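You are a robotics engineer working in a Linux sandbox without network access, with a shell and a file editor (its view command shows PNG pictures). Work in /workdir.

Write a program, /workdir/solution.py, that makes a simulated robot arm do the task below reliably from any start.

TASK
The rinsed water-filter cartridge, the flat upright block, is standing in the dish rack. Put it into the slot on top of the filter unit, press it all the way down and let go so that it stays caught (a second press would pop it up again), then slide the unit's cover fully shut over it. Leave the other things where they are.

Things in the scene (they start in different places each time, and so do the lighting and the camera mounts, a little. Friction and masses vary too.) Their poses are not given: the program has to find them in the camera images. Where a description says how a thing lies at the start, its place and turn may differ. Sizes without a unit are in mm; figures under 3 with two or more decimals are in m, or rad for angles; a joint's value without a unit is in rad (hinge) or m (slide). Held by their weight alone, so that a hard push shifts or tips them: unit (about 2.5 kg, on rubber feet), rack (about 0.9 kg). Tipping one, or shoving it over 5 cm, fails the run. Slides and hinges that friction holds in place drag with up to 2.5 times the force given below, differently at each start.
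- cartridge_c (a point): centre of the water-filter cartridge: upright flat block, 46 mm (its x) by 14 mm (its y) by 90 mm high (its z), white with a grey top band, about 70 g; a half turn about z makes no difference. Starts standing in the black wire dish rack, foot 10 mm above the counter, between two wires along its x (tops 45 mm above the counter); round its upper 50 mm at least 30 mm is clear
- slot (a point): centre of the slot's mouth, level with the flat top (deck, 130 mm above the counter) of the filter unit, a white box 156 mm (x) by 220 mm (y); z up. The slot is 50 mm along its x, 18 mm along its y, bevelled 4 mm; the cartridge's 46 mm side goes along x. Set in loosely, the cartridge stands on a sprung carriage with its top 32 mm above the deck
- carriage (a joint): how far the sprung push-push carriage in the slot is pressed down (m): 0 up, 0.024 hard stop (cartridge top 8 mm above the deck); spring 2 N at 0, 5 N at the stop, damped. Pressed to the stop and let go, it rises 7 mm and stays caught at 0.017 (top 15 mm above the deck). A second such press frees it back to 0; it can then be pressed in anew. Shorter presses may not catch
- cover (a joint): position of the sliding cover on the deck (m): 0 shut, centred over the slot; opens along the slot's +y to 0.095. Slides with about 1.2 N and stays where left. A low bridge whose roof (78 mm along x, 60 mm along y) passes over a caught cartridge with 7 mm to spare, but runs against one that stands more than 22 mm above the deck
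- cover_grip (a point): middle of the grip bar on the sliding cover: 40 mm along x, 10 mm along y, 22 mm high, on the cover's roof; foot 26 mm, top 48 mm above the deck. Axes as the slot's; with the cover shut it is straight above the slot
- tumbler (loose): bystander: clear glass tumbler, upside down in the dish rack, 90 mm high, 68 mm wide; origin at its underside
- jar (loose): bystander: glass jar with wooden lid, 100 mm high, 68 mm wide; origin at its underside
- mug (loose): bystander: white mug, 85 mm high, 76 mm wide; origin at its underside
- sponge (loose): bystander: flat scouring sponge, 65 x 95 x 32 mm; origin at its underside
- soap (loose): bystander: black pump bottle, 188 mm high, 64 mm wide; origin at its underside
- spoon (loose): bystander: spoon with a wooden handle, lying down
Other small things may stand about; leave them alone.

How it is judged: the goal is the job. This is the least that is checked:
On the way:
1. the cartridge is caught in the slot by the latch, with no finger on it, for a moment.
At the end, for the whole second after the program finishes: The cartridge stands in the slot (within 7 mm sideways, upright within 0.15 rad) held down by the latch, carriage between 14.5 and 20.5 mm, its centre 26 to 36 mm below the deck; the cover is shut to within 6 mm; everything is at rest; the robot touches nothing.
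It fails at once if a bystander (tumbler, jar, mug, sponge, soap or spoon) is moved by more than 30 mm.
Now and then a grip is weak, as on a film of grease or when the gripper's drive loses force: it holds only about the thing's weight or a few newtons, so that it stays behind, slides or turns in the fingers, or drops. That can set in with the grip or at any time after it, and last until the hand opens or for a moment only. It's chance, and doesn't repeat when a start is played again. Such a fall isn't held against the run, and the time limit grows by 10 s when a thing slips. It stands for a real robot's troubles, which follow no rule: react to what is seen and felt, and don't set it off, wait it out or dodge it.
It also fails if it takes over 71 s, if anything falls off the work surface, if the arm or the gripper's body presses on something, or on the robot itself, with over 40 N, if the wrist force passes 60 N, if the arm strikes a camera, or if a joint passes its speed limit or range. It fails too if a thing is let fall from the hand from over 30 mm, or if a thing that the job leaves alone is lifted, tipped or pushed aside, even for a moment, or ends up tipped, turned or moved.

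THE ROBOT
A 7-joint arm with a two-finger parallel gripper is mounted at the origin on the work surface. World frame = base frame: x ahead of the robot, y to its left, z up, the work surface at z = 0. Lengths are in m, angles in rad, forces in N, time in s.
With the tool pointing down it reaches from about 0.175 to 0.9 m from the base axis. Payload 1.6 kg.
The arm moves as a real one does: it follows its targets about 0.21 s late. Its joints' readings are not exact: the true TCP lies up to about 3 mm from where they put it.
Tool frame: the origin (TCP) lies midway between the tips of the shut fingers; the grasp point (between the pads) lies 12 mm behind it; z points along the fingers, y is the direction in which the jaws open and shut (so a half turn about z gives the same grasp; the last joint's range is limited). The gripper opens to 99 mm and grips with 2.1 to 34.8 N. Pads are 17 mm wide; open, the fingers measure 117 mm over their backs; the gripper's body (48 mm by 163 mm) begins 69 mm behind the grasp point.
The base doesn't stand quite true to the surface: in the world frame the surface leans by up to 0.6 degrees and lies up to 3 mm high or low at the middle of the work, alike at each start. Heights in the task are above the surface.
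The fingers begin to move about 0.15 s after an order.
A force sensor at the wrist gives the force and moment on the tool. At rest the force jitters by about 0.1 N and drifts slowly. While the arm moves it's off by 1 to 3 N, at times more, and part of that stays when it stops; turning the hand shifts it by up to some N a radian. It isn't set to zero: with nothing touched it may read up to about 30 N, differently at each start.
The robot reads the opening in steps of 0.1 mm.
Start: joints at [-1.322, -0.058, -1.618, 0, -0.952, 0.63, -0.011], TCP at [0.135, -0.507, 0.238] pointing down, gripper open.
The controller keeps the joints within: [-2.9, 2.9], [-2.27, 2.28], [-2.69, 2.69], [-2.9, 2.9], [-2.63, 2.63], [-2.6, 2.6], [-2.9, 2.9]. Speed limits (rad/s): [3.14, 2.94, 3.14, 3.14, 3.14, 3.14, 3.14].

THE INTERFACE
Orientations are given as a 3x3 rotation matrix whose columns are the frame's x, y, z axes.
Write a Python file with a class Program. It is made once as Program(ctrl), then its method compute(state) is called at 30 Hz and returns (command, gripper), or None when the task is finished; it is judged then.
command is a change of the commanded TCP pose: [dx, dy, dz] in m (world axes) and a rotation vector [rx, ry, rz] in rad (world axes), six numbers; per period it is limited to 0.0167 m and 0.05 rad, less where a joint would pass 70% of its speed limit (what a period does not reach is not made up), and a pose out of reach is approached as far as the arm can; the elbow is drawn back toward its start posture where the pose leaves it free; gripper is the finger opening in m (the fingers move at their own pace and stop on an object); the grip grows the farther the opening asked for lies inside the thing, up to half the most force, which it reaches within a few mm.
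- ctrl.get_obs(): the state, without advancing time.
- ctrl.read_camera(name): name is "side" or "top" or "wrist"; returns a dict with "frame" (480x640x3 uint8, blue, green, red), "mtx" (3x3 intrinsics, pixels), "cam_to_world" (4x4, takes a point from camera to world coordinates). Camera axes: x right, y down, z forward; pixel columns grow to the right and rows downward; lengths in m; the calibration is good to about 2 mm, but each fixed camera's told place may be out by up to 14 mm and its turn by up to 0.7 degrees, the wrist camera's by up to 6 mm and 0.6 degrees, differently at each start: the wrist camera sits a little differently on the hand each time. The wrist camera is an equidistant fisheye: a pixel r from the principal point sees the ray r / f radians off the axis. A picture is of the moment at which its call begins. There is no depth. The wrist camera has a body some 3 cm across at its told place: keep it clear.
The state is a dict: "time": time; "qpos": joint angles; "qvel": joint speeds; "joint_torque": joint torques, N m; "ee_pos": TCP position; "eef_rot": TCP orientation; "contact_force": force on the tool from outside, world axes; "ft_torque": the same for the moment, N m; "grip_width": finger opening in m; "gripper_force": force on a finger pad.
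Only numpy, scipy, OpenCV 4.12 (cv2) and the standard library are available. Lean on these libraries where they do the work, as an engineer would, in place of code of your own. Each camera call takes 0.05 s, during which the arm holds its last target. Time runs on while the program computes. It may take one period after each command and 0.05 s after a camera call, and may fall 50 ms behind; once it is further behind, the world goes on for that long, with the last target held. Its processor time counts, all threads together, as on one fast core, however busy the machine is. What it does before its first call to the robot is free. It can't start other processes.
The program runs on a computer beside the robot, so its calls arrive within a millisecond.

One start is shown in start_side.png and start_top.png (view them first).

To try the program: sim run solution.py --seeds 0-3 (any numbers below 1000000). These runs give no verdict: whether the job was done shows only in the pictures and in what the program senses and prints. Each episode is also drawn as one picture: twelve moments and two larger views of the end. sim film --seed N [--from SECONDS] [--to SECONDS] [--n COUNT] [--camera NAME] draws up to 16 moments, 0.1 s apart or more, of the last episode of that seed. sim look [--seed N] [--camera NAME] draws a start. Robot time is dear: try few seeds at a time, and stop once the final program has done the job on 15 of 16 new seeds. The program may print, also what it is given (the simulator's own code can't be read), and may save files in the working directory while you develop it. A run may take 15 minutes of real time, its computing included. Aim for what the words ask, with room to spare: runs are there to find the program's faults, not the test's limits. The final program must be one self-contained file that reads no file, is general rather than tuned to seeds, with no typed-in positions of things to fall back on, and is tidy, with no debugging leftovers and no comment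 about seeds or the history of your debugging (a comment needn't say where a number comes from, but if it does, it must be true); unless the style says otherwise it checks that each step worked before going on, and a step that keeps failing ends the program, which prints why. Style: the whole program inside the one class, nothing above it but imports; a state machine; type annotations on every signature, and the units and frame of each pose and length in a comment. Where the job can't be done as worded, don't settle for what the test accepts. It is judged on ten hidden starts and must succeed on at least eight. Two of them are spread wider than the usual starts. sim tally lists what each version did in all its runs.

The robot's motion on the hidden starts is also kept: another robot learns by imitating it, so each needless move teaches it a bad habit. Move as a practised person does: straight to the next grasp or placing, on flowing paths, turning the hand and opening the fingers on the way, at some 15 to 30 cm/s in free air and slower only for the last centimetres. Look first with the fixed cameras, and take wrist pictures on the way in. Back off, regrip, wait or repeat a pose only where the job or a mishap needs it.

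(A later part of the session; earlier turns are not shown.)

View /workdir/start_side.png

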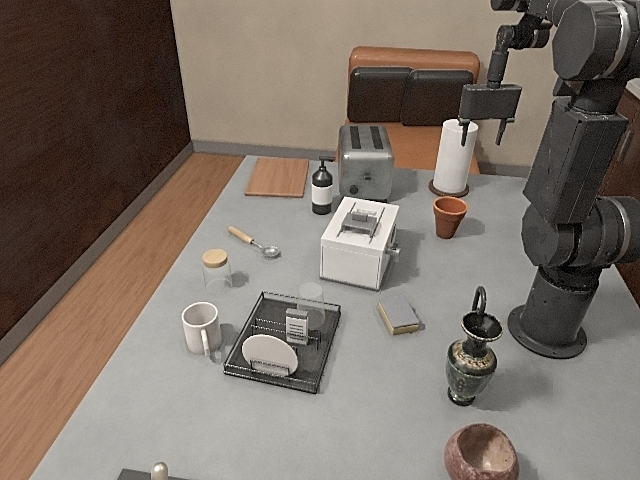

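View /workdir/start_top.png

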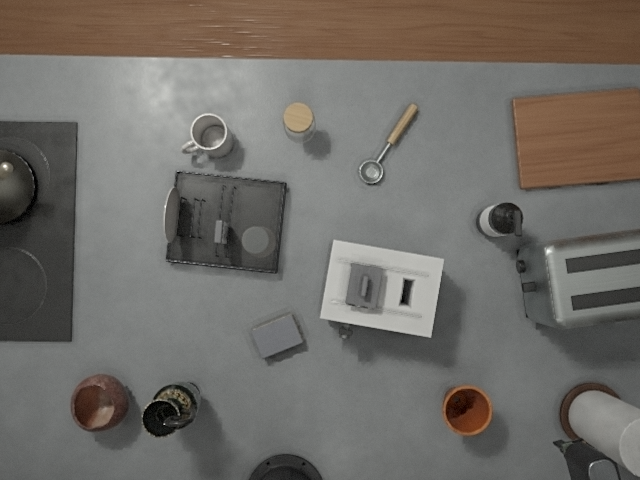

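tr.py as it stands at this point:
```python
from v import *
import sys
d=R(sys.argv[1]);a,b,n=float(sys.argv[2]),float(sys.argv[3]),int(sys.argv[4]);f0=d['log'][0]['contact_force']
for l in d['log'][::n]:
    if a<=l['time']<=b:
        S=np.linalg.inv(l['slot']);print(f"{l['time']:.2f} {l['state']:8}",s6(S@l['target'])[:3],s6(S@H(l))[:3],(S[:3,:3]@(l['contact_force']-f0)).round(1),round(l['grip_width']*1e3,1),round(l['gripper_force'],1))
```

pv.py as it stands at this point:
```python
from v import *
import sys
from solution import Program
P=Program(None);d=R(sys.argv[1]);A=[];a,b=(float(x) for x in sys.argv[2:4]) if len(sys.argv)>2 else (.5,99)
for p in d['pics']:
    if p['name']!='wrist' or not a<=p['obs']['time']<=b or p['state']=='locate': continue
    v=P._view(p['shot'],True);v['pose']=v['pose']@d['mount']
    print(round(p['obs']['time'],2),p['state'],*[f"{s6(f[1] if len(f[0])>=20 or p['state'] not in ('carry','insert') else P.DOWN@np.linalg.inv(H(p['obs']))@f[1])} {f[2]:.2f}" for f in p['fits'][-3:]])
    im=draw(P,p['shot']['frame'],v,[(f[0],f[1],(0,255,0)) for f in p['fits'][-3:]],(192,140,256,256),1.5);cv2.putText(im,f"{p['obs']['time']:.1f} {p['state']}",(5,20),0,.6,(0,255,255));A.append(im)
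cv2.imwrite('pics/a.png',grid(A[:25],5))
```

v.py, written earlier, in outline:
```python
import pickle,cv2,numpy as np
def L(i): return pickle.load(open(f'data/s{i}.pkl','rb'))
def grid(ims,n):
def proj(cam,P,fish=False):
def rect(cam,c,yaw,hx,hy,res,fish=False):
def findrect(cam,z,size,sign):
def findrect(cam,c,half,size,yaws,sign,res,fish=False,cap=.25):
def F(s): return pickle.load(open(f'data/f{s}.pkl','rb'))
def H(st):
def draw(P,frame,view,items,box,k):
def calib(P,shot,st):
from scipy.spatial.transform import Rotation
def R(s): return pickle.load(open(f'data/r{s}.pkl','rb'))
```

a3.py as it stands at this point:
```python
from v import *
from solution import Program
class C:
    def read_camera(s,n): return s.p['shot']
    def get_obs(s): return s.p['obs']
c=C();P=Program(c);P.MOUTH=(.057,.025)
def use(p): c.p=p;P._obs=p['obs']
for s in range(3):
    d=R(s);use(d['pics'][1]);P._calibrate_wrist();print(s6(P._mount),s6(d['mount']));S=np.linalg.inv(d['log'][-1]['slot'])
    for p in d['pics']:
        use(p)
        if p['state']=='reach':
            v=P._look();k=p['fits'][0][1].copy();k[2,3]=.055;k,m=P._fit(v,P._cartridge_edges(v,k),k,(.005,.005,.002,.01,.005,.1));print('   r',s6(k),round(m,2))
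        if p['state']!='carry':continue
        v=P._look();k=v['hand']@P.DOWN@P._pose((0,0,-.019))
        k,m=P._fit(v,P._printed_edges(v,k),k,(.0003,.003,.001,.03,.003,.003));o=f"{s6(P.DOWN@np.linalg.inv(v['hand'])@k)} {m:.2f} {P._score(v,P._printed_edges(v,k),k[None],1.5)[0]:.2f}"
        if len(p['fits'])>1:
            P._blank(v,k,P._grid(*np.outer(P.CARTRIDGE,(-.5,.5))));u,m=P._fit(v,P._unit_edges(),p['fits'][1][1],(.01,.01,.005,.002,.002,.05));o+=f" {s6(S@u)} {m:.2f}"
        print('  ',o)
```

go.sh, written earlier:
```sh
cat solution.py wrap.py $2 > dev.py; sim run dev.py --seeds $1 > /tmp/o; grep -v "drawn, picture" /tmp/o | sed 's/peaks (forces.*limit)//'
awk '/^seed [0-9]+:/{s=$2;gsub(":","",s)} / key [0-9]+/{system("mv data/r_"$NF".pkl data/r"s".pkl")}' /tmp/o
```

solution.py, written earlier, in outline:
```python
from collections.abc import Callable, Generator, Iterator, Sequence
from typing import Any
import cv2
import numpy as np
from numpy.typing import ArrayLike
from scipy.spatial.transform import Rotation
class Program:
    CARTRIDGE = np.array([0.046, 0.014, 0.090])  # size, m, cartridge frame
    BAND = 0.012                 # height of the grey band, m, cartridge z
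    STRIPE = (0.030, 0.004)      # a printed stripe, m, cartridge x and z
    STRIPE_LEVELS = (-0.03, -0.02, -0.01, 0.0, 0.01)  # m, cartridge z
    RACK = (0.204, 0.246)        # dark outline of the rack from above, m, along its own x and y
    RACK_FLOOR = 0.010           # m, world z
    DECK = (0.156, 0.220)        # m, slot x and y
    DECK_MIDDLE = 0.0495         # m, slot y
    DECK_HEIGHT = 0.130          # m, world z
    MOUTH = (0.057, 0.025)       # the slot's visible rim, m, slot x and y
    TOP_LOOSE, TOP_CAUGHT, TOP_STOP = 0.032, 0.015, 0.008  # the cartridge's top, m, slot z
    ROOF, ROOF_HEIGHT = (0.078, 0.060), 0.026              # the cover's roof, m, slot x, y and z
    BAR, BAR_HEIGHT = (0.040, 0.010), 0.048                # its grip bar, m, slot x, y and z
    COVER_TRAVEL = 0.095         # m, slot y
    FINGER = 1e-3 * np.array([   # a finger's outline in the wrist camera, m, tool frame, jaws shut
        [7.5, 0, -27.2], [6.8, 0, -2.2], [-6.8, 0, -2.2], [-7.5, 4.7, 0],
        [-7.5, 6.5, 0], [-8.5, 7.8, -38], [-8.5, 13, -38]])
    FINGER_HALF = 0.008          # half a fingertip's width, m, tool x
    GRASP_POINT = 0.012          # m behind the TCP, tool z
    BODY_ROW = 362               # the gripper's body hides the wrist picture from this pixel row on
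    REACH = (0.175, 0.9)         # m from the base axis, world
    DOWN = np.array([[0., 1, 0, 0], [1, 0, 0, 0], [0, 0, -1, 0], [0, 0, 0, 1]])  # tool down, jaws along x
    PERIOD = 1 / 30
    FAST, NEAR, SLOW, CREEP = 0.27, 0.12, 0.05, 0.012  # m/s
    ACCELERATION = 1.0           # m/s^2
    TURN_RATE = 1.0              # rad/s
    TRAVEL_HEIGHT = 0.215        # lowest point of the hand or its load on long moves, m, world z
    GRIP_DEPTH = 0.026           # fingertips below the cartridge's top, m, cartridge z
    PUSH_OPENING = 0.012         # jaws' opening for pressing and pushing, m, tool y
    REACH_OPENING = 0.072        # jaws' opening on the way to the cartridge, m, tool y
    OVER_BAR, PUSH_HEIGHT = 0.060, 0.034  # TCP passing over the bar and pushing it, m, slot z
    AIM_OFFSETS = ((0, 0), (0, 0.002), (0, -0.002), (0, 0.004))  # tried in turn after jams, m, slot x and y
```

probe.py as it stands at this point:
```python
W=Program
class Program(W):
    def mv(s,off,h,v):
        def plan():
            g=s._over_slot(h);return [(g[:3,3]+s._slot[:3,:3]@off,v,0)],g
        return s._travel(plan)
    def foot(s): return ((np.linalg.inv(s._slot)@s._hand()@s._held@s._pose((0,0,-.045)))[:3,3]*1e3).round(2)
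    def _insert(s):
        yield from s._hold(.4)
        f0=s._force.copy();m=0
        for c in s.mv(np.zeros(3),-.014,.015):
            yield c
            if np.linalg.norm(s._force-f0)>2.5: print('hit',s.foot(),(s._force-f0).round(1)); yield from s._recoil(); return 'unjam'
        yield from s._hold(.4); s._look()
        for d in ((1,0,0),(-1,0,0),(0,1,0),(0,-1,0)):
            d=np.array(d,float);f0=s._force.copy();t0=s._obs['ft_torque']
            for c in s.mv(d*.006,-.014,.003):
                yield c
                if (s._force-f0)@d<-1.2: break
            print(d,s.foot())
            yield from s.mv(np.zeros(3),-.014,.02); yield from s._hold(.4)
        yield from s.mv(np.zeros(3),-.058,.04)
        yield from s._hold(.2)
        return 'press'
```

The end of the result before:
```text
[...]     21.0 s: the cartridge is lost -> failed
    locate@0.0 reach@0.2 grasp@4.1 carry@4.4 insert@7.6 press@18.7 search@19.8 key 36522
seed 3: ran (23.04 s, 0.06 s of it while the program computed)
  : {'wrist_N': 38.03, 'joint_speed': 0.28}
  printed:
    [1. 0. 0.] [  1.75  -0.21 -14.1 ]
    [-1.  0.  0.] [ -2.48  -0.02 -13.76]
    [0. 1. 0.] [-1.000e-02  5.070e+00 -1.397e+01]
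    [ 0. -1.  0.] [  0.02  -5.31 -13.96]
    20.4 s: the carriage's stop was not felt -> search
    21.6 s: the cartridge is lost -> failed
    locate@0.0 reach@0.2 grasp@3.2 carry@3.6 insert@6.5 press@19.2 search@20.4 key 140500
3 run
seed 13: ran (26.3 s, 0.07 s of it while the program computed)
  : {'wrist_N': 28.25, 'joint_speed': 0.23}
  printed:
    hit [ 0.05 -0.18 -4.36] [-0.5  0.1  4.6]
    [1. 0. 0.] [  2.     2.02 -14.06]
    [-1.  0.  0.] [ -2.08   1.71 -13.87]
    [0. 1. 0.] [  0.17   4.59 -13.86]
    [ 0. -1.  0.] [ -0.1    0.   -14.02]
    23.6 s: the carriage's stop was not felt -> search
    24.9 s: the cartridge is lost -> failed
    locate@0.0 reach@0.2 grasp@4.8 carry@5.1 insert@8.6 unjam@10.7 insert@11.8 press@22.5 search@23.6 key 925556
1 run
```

```bash
cd /workdir; sed -i "s/return 'press'/return 'release'/" probe.py; python3 tr.py 1 17.0 18.9 3;python3 tr.py 3 19 20.5 3; python3 pv.py 3 | cut -c1-130
cat probe.py > probe2.py; cat >> probe2.py <<'E'
    def _effort(s,h): return super()._effort(h)+20*(h[0,1]>0)
E
sh go.sh 2 probe2.py; python3 pv.py 2 | cut -c1-130
```

View /workdir/pics/a.png

```text
17.02 insert   [-0.1 -0.1  6.5] [-0.  -0.2 13.1] [-0.2  1.3 -0.2] 45.9 17.4
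17.12 insert   [-0.1 -0.1  6.5] [-0.2 -0.2  9.4] [-0.2  1.7 -0.4] 45.9 17.4
17.23 press    [-0.  -0.   9.3] [-0.3 -0.2  7.3] [-0.3  1.7 -0.7] 45.9 17.4
17.32 press    [-0.  -0.  10.6] [-0.2 -0.2  6.9] [-0.4  1.5 -0.7] 45.9 17.4
17.43 press    [-0.  -0.   9.4] [-0.1 -0.1  7.7] [-0.3  1.  -1.3] 45.9 17.4
17.52 press    [-0.  -0.   8.2] [ 0.1 -0.1  9.2] [ 0.   0.5 -0.6] 45.9 17.4
17.62 press    [-0. -0.  7.] [ 0.2 -0.1  9.5] [-0.3  0.6 -0.7] 45.9 17.4
17.73 press    [-0.  -0.   5.8] [ 0.3 -0.1  9.3] [-0.2  0.8 -0.5] 45.9 17.4
17.82 press    [-0.  -0.   4.6] [ 0.1 -0.1  8.2] [-0.1  0.7 -0.5] 45.9 17.4
17.93 press    [-0.  -0.   3.4] [-0.1 -0.2  6.6] [-0.1  0.6 -0.5] 45.9 17.4
18.02 press    [-0.  -0.   2.2] [-0.1 -0.2  5.1] [-0.1  0.6 -0.6] 45.9 17.4
18.12 press    [-0. -0.  1.] [-0.1 -0.2  3.8] [-0.1  0.4 -0.4] 45.9 17.4
18.23 press    [-0.  -0.  -0.2] [-0.  -0.2  2.7] [-0.4  0.3  1. ] 45.9 17.4
18.32 search   [-0. -0. -1.] [-0.  -0.2  1.7] [-0.6  0.3  1.3] 45.9 17.4
18.43 search   [-0. -0. -1.] [ 0.1 -0.2  0.9] [-2.9 -0.1  9.3] 45.9 22.9
18.52 search   [0.  0.  0.1] [-2.4 -0.2  0.9] [-16.3   1.4  24.4] 51.6 12.0
18.62 search   [ 0.   0.  10.1] [-7.4 -0.3  1.5] [-15.9  -0.9  16.5] 68.5 8.3
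18.73 search   [ 0.   0.  30.1] [-0.5  0.3  2. ] [ 1.3 -0.3 -0.1] 71.5 0.0
18.82 search   [ 0.   0.  56.5] [-1.3 -0.2  7.7] [-0.1 -0.2 -0.9] 71.9 0.0
19.01 insert   [-0.  -0.6  6.5] [-0.  -0.6 15.8] [-0.  -0.2 -0.9] 45.9 17.4
19.11 insert   [-0.  -0.6  6.5] [-0.  -0.6 11.8] [ 0.  -0.1 -1. ] 45.9 17.4
19.21 insert   [-0.  -0.6  6.5] [-0.3 -0.7  8.5] [ 0.3 -0.  -1.1] 45.9 17.4
19.31 press    [-0.  -0.1 10.6] [-0.3 -0.7  7.1] [ 0.2 -0.2 -1.1] 45.9 17.4
19.41 press    [-0.  -0.  10.2] [-0.1 -0.7  7.1] [ 0.  -0.2 -0.9] 45.9 17.4
19.51 press    [-0. -0.  9.] [ 0.2 -0.5  8.6] [ 0.4 -0.4 -1.1] 45.9 17.4
19.61 press    [-0.  -0.   7.8] [ 0.6 -0.3  9.6] [ 0.  -0.4 -0.8] 45.9 17.4
19.71 press    [-0.  -0.   6.6] [ 0.5 -0.2  9.6] [ 0.3 -0.4 -1. ] 45.9 17.4
19.81 press    [-0.  -0.   5.4] [ 0.3 -0.2  9. ] [ 0.5 -0.5 -0.6] 45.9 17.4
19.91 press    [-0.  -0.   4.2] [-0.1 -0.2  7.5] [ 0.  -0.1 -0.8] 45.9 17.4
20.01 press    [-0. -0.  3.] [-0.1 -0.2  5.9] [ 0.   0.  -0.7] 45.9 17.4
20.11 press    [-0.  -0.   1.8] [-0.1 -0.1  4.6] [-0.1 -0.5 -1.1] 45.9 17.4
20.21 press    [-0.  -0.   0.6] [-0.1 -0.   3.6] [-0.5 -0.3  0.8] 45.9 17.4
20.31 press    [-0.  -0.  -0.6] [-0.1  0.   2.5] [-0.9 -0.4  0.9] 45.9 17.4
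20.41 search   [ 0.  0. -1.] [-0.1  0.   1.2] [-0.7 -0.2  1. ] 45.9 17.4
0.84 reach [-0.3  0.2 -1.8  0.  -0.1 -0.2] 0.92
1.23 reach [-0.7 -0.4 -2.7 -0.1 -0.  -0.1] 0.83
1.57 reach [-0.4 -0.1 -1.8 -0.1 -0.1 -0.2] 0.95
1.79 reach [ 441.9 -207.7   53.3    0.    -0.1  -15.8] 0.77
2.01 reach [ 441.  -207.6   53.1    0.    -0.   -16.1] 0.89
2.23 reach [ 440.7 -208.3   54.    -0.    -0.   -14.7] 0.84
2.44 reach [ 440.4 -208.6   53.8   -0.    -0.   -15.2] 0.88
2.66 reach [ 440.4 -208.3   53.3    0.1   -0.1  -15.1] 0.88
3.61 carry [  0.    0.5 -19.    0.4  -0.    0. ] 0.68
3.92 carry [  0.1   0.4 -19.2   0.1  -0.    0. ] 0.72
4.24 carry [  0.1   0.4 -19.1   0.2  -0.    0. ] 0.86
4.56 carry [  0.1   0.3 -18.9   0.2  -0.    0. ] 0.87
4.88 carry [  0.1   0.4 -19.    0.2  -0.    0. ] 0.82
5.19 carry [  0.    0.3 -18.9   0.2  -0.    0. ] 0.77
5.51 carry [ -0.    0.6 -19.1  -0.1  -0.    0. ] 0.77
5.72 carry [ -0.    0.5 -19.2   0.3  -0.    0. ] 0.90 [523.9  86.7 133.3  -0.    0.  -14. ] 0.99
5.94 carry [  0.1   0.6 -19.4   0.3  -0.    0. ] 0.88 [524.   86.7 133.6  -0.    0.  -14.1] 0.89
6.16 carry [  0.1   0.7 -19.4  -0.   -0.    0. ] 0.85 [523.8  86.8 133.6  -0.    0.  -14.2] 0.85
6.38 carry [  0.    0.6 -19.3   0.   -0.    0. ] 0.91 [523.8  86.8 133.8  -0.    0.  -14.2] 0.78
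9.19 insert
21.54 search
seed 2: ran (38.02 s, 0.13 s of it while the program computed)
  : {'wrist_N': 13.03, 'joint_speed': 0.25}
  printed:
    5.0 s: the cartridge slipped out -> search
    8.3 s: the cartridge slipped out -> search
    hit [ 0.08 -0.17 -4.26] [-0.7 -0.1  3.4]
    hit [ 0.1   1.78 -4.7 ] [-1.1  0.2  6. ]
    [1. 0. 0.] [  1.44  -2.24 -14.13]
    [-1.  0.  0.] [ -2.61  -2.06 -13.81]
    [0. 1. 0.] [ -0.06  -1.02 -14.05]
    [ 0. -1.  0.] [  0.11  -5.33 -13.96]
    36.5 s: the cartridge is caught and the cover shut -> done
    locate@0.0 reach@0.2 grasp@4.2 carry@4.5 search@5.0 reach@6.1 grasp@7.5 carry@7.8 search@8.3 reach@9.4 grasp@10.8 carry@11.2 insert@14.3 unjam@16.3 insert@17.4 unjam@19.3 insert@20.4 release@31.0 press@31.5 [stop 7.8] check_latch@32.8 [top 0.015 0.51] shut@34.1 check_cover@35.8 [cover felt -0.3 seen -2.5] key 36522
1 run
0.85 reach [0.3 3.8 2.5 0.  0.1 0.3] 0.95
1.23 reach [0.3 3.9 2.6 0.1 0.1 0.2] 0.96
1.62 reach [0.3 3.9 2.6 0.  0.1 0.2] 0.96
2.7 reach [374.7  89.   55.2  -0.    0.  -13.8] 0.52
2.92 reach [419.1  75.3  53.4  -0.    0.  -19.5] 0.73
3.13 reach [419.   73.8  53.   -0.   -0.1 -17.4] 0.84
3.35 reach [418.8  73.7  53.3   0.    0.  -17.7] 0.95
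3.57 reach [418.8  73.4  53.   -0.   -0.  -17.4] 0.82
4.52 carry [  -0.2    0.1  -19.1   -0.    -0.1 -180. ] 0.81
4.83 carry [ -0.   -1.4 -19.3  -0.    0.5 180. ] 0.67
6.05 search
6.27 reach [417.5  74.   51.7   0.   -0.  -18.1] 0.88
6.48 reach [417.7  73.7  51.8  -0.   -0.  -17.7] 0.96
6.7 reach [417.5  73.7  51.6   0.1  -0.1 -17.8] 0.93
6.92 reach [417.5  73.6  51.7  -0.   -0.  -16.7] 0.84
7.13 reach [417.5  73.4  52.2   0.   -0.  -17.6] 0.93
7.85 carry [ -0.2   0.4 -19.    0.    0.1 180. ] 0.89
8.17 carry [ -0.1  -1.1 -19.3   0.    0.5 180. ] 0.64
9.38 search
9.6 reach [416.3  74.1  51.1   0.   -0.  -17.9] 0.84
9.82 reach [416.6  73.8  51.4   0.1  -0.  -17.6] 0.98
10.03 reach [416.3  73.7  50.9   0.   -0.1 -17.8] 0.96
10.25 reach [416.4  73.5  51.4   0.   -0.  -17.5] 0.93
10.47 reach [416.4  73.4  51.9   0.   -0.  -17.3] 0.89
11.18 carry [ -0.2   0.2 -18.9   0.    0.3 180. ] 0.83
11.5 carry [ -0.2   0.1 -19.1   0.    0.9 180. ] 0.87
11.82 carry [ -0.3   0.1 -19.1   0.1   0.8 180. ] 0.98
12.13 carry [ -0.3   0.1 -18.9   0.    0.5 180. ] 0.91
12.45 carry [ -0.3   0.2 -19.1   0.    0.5 180. ] 0.91
12.77 carry [ -0.2   0.2 -19.1   0.1   0.5 180. ] 0.92
13.08 carry [ -0.2   0.3 -19.2   0.1   0.5 180. ] 0.91
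13.4 carry [ -0.2   0.2 -19.1   0.1   0.5 180. ] 0.91
13.62 carry [ -0.1   0.1 -18.9   0.    0.7 180. ] 0.84 [ 586.6 -261.8  134.1    0.    -0.   -18.4] 0.91
13.83 carry [ -0.1   0.2 -19.    0.    0.4 180. ] 0.84 [ 586.6 -261.2  133.7    0.    -0.   -18.3] 0.89
14.05 carry [ -0.    0.1 -19.    0.    0.7 180. ] 0.82 [ 586.7 -260.9  133.7    0.    -0.   -18.3] 0.91
14.27 carry [  0.    0.2 -19.    0.    0.7 180. ] 0.80 [ 586.5 -260.8  133.6    0.    -0.   -18.4] 0.92
16.95 unjam [ 587.2 -261.5  226.7    0.1   -0.2  -18.4] 0.84 [ 586.6 -260.7  134.1    0.    -0.   -18.4] 0.93
20.0 unjam [ 588.  -259.5  227.2   -0.1   -0.2  -18.4] 0.80 [ 586.6 -260.6  134.2    0.    -0.   -18.3] 0.90
23.15 insert
33.4 check_latch
36.45 check_cover
```

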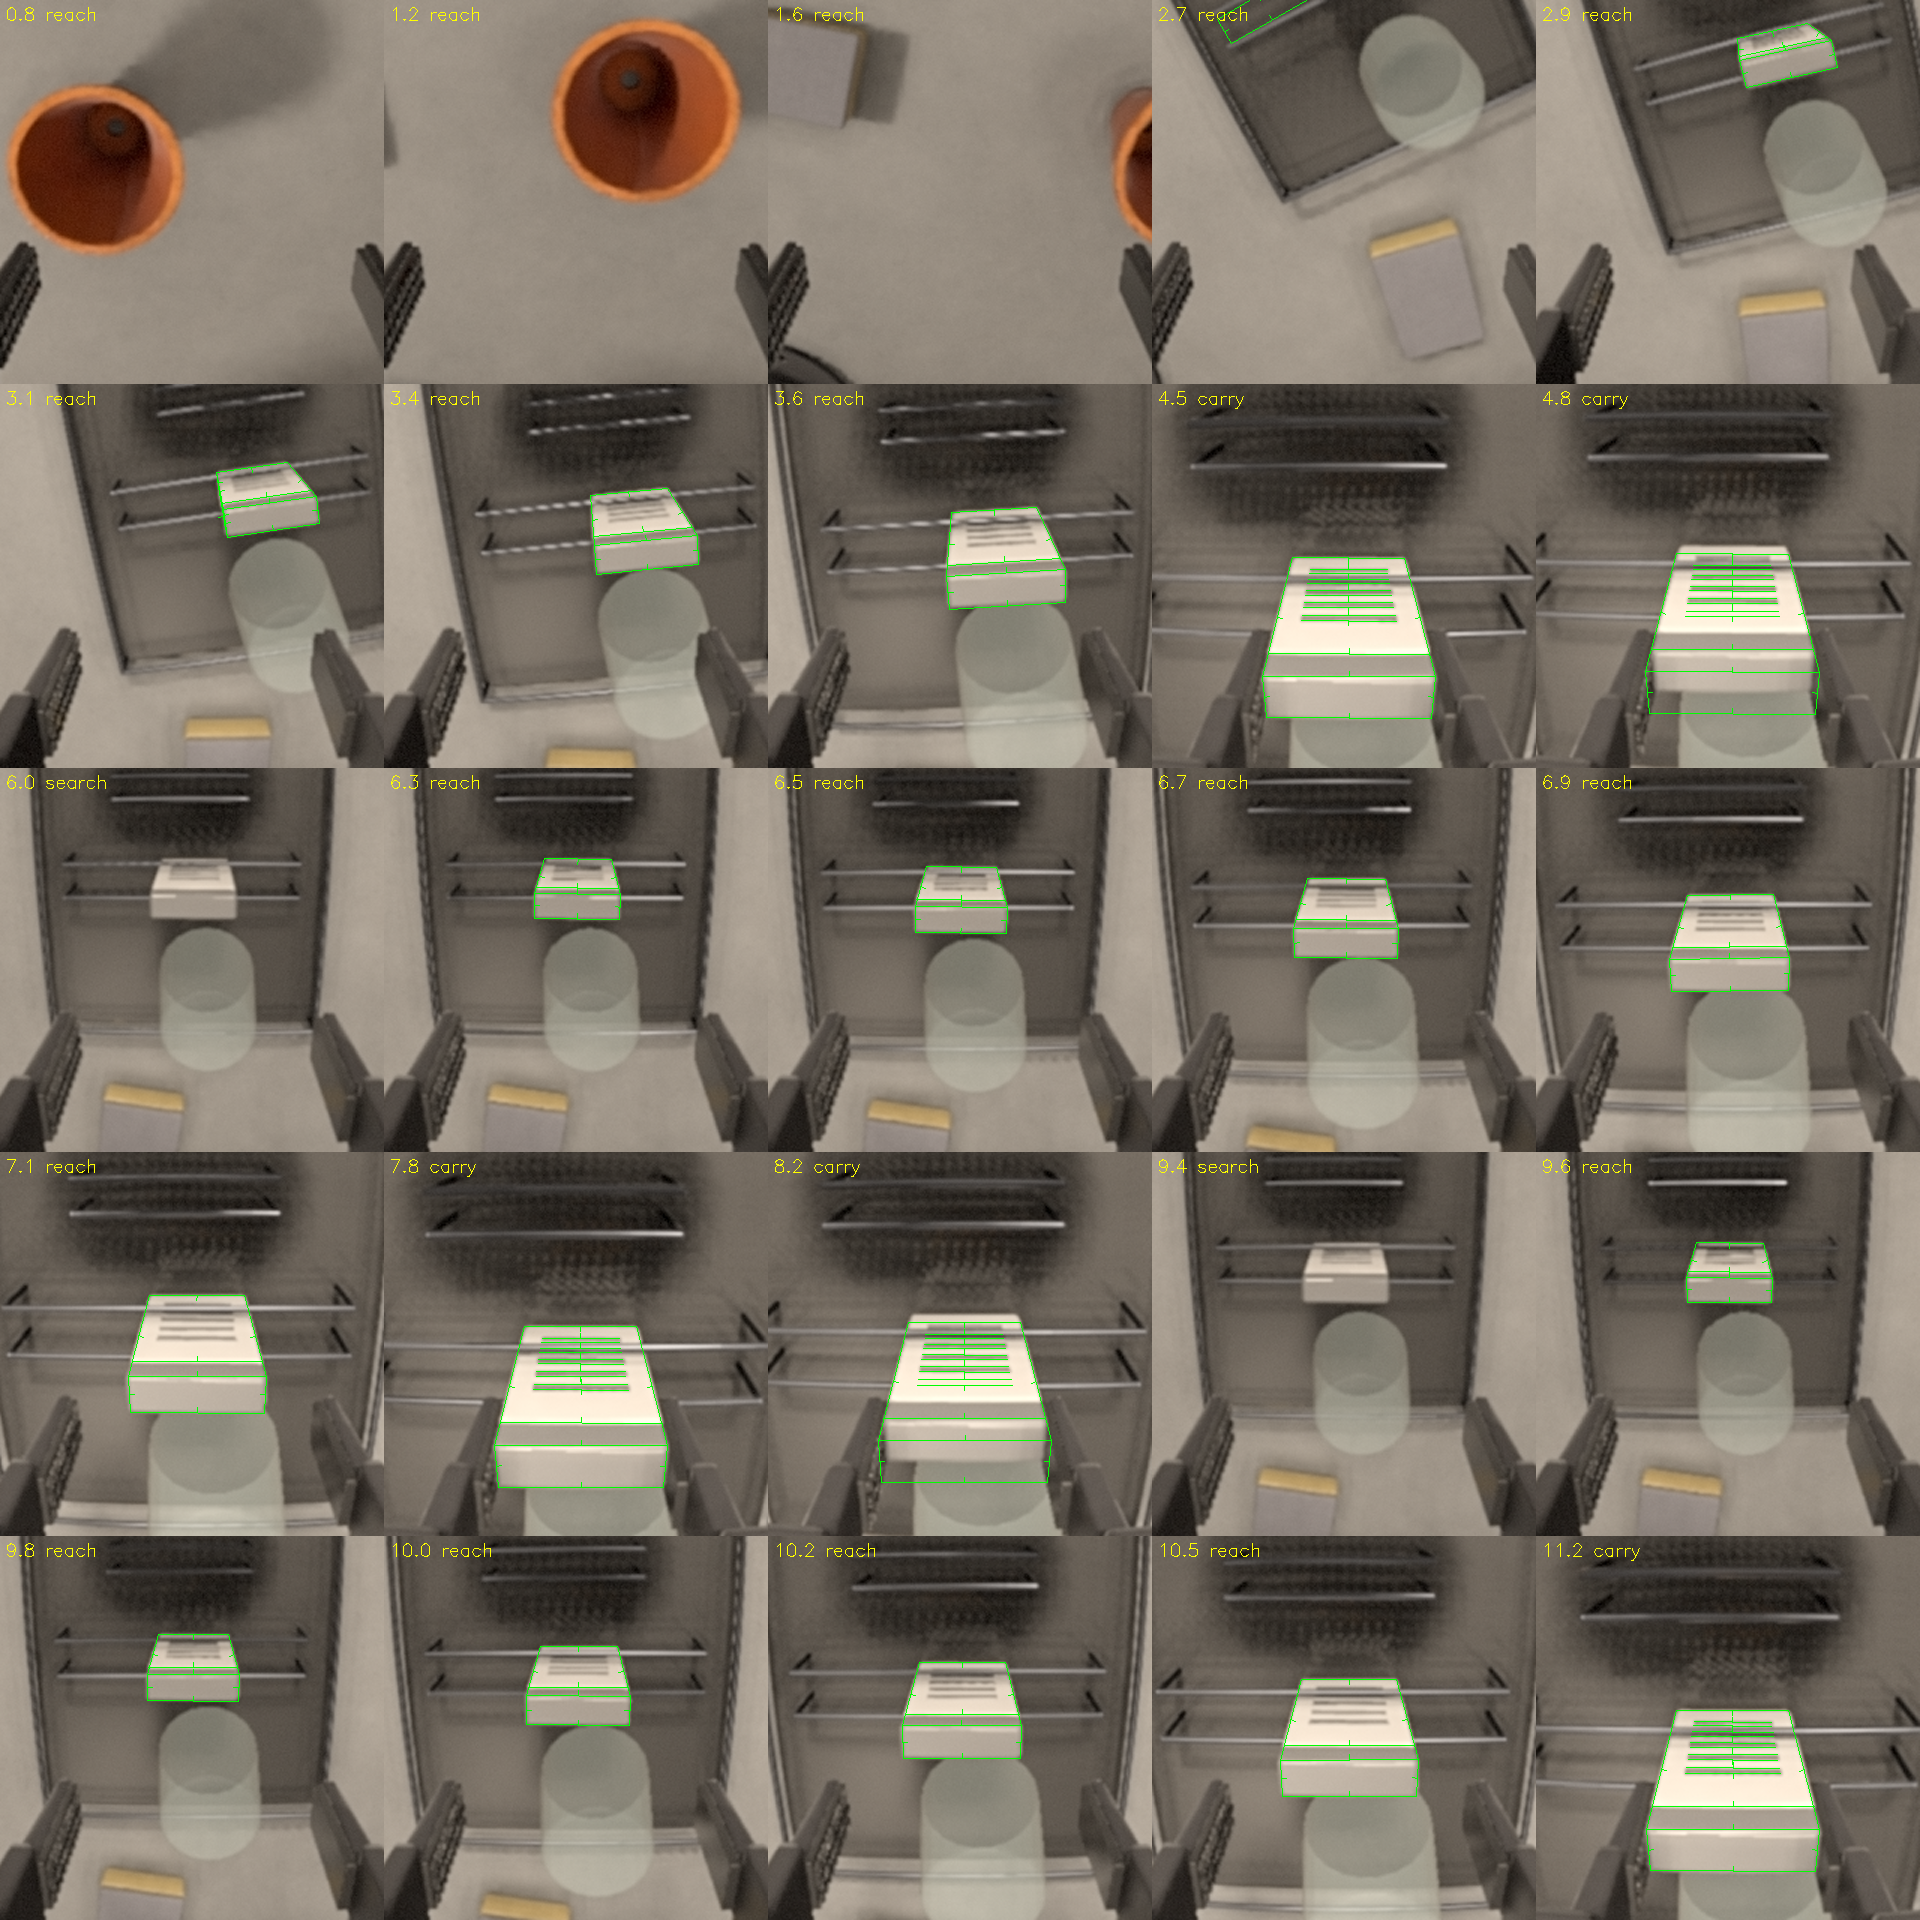

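```bash
cd /workdir; cp data/r2.pkl data/rflip2.pkl; for s in 1 3 13; do cp data/r$s.pkl data/rq$s.pkl; done; cat > a3.py <<'E'
from v import *
from solution import Program
class C:
    def read_camera(s,n): return s.p['shot']
    def get_obs(s): return s.p['obs']
c=C();P=Program(c)
def use(p): c.p=p;P._obs=p['obs']
for size in ((46,14,90),(45,14,90),(45,13.2,90),(44.5,13,90)):
  P.CARTRIDGE=np.array(size)/1e3;print(size)
  for s in ('p0','q1','p2','flip2','q3','q13'):
    d=R(s);P._mount=R('flip2')['mount'] if s=='p2' else d['mount'];o=[];h=[];h2=[]
    for p in d['pics']:
        use(p)
        if p['state']=='reach' and p['fits'][0][1][0,3]>.38:
            v=P._look();k=p['fits'][0][1].copy()
            for _ in range(2):k,m=P._fit(v,P._cartridge_edges(v,k),k,(.01,.01,.02,.001,.001,.1))
            o.append(np.r_[k[:3,3]*1e3,m])
        if p['state']=='carry' and (s!='flip2' or p['obs']['time']>11):
            v=P._look();k=p['fits'][0][1]
            for _ in range(2):k,m=P._fit(v,P._printed_edges(v,k),k,(.001,.01,.02,.03,.003,.003))
            T=np.linalg.inv(v['hand'])@k;h.append(np.r_[(T@[0,0,-.045,1])[[0,2]]*1e3,T[0,3]*1e3,m])
    print('  ',s,np.median(o,0).round(2),np.std(o,0)[2].round(1),'foot',np.median(h,0).round(2),np.std(h,0).round(1),'used',((d['log'][-1]['held']@[0,0,-.045,1])[[0,2]]*1e3).round(1))
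E
python3 a3.py; python3 tr.py flip2 4.3 5.2 2
```

```text
(46, 14, 90)
   p0 [469.24 274.57  44.71   0.76] 2.9 foot [ 0.25 63.62  0.8   0.84] [1.  2.7 1.2 0. ] used [ 0.7 62.4]
   q1 [ 399.15 -146.42   50.24    0.78] 1.0 foot [ 0.64 65.86  0.7   0.88] [0.8 2.2 1.  0.1] used [ 0.4 64.3]
   p2 [419.88  79.29  48.16   0.8 ] 1.8 foot [ 2.85 65.92  2.63  0.83] [0.6 1.2 0.6 0.1] used [ 2.9 66. ]
   flip2 [417.41  73.28  49.79   0.92] 1.3 foot [ 0.1  64.51  0.42  0.9 ] [0.6 2.2 1.  0. ] used [-0.2 64. ]
   q3 [ 440.83 -207.69   51.55    0.88] 1.5 foot [ 0.5  63.93  0.35  0.85] [0.5 1.3 0.6 0.1] used [ 0.7 64.3]
   q13 [539.67 200.37  45.63   0.6 ] 5.1 foot [ 0.57 63.05  0.9   0.87] [0.7 2.  0.9 0. ] used [ 1.1 64. ]
(45, 14, 90)
   p0 [469.46 272.84  48.76   0.75] 2.6 foot [-1.43 58.78 -1.3   0.86] [0.8 2.3 1.  0. ] used [ 0.7 62.4]
   q1 [ 399.81 -147.98   54.4     0.82] 0.9 foot [-0.25 62.73 -0.63  0.81] [0.8 2.1 1.1 0.1] used [ 0.4 64.3]
   p2 [419.09  77.84  52.83   0.79] 2.9 foot [ 1.28 62.07  0.79  0.83] [0.7 1.3 0.6 0.1] used [ 2.9 66. ]
   flip2 [417.85  74.65  54.95   0.85] 0.9 foot [-1.1  60.85 -1.31  0.88] [0.9 3.  1.4 0. ] used [-0.2 64. ]
   q3 [ 440.41 -209.17   56.44    0.87] 1.8 foot [-0.56 61.1  -0.83  0.81] [0.5 1.1 0.5 0.1] used [ 0.7 64.3]
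   q13 [540.22 198.5   50.54   0.63] 4.1 foot [-0.63 59.28 -0.8   0.85] [0.8 2.1 1.  0. ] used [ 1.1 64. ]
(45, 13.2, 90)
   p0 [469.62 272.4   50.58   0.8 ] 2.1 foot [-1.72 58.82 -1.64  0.86] [0.8 2.3 1.1 0. ] used [ 0.7 62.4]
   q1 [ 399.93 -148.22   55.59    0.85] 0.8 foot [-0.69 62.57 -1.11  0.82] [0.8 2.1 1.  0.1] used [ 0.4 64.3]
   p2 [418.95  77.43  53.81   0.84] 1.6 foot [ 0.94 61.81  0.27  0.83] [0.7 1.3 0.6 0.1] used [ 2.9 66. ]
   flip2 [417.93  75.05  55.43   0.96] 0.6 foot [-1.48 60.9  -1.68  0.88] [0.9 2.9 1.3 0. ] used [-0.2 64. ]
   q3 [ 440.31 -209.56   56.83    0.91] 1.4 foot [-1.31 59.88 -1.89  0.83] [0.4 1.4 0.7 0.1] used [ 0.7 64.3]
   q13 [540.24 198.53  51.39   0.67] 4.6 foot [-0.98 59.44 -1.1   0.85] [1.  2.4 1.1 0. ] used [ 1.1 64. ]
(44.5, 13, 90)
   p0 [469.71 271.32  52.82   0.79] 2.1 foot [-2.75 56.59 -2.77  0.85] [0.7 2.1 1.  0. ] used [ 0.7 62.4]
   q1 [ 400.21 -149.31   58.41    0.87] 1.1 foot [-1.35 60.67 -2.08  0.81] [0.8 2.2 1.1 0.1] used [ 0.4 64.3]
   p2 [418.54  76.56  56.77   0.86] 1.7 foot [-0.13 60.   -0.7   0.85] [0.7 1.3 0.5 0.1] used [ 2.9 66. ]
   flip2 [418.19  75.9   57.86   0.96] 1.0 foot [-2.28 58.97 -2.74  0.86] [0.8 2.  1.  0. ] used [-0.2 64. ]
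   q3 [ 440.08 -210.32   59.04    0.91] 1.3 foot [-1.96 58.01 -2.58  0.82] [0.5 1.2 0.6 0.1] used [ 0.7 64.3]
   q13 [540.48 198.01  53.21   0.67] 4.1 foot [-1.73 57.58 -2.05  0.85] [1.  2.4 1.1 0. ] used [ 1.1 64. ]
4.35 grasp    [-275.3  258.4  -58. ] [-275.9  258.   -55.9] [-0.5  0.1 -0.3] 66.2 0.0
4.42 grasp    [-275.3  258.4  -58. ] [-275.6  258.1  -56.9] [-0.2  0.1  0.2] 51.3 0.0
4.48 carry    [-275.3  258.4  -56.9] [-275.5  258.2  -57.1] [-1.3 -0.   2.8] 45.9 17.4
4.60 carry    [-275.3  258.4  -47.1] [-275.1  258.4  -57.1] [-0.8  0.1  1.6] 45.9 17.4
4.67 carry    [-275.3  258.4  -35.3] [-275.   258.4  -57. ] [-0.2  0.4 -0.6] 46.0 6.4
4.73 carry    [-275.3  258.4  -19. ] [-275.8  258.   -55. ] [ 0.2  0.3 -0.6] 46.0 4.4
4.80 carry    [-275.3  258.4   -1. ] [-276.6  257.6  -48.9] [-0.4  0.4 -1.5] 46.0 4.3
4.92 carry    [-275.3  258.4   24.2] [-275.7  258.   -27.7] [-0.9 -0.6 -0.7] 44.6 0.4
4.98 search   [-275.3  258.4   24.2] [-274.   258.9  -13.3] [-0.1 -0.1 -1.5] 33.6 0.0
5.05 search   [-275.3  258.4   24.2] [-273.9  258.9    1.2] [-1.3 -0.1  0. ] 30.9 0.0
5.12 search   [-275.3  258.4   24.2] [-272.9  259.4   13.3] [-0.2 -0.4  0.6] 31.3 0.0
5.18 search   [-275.3  258.4   27.5] [-272.7  259.6   20.2] [-0.2  0.   0.4] 43.1 0.0
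```

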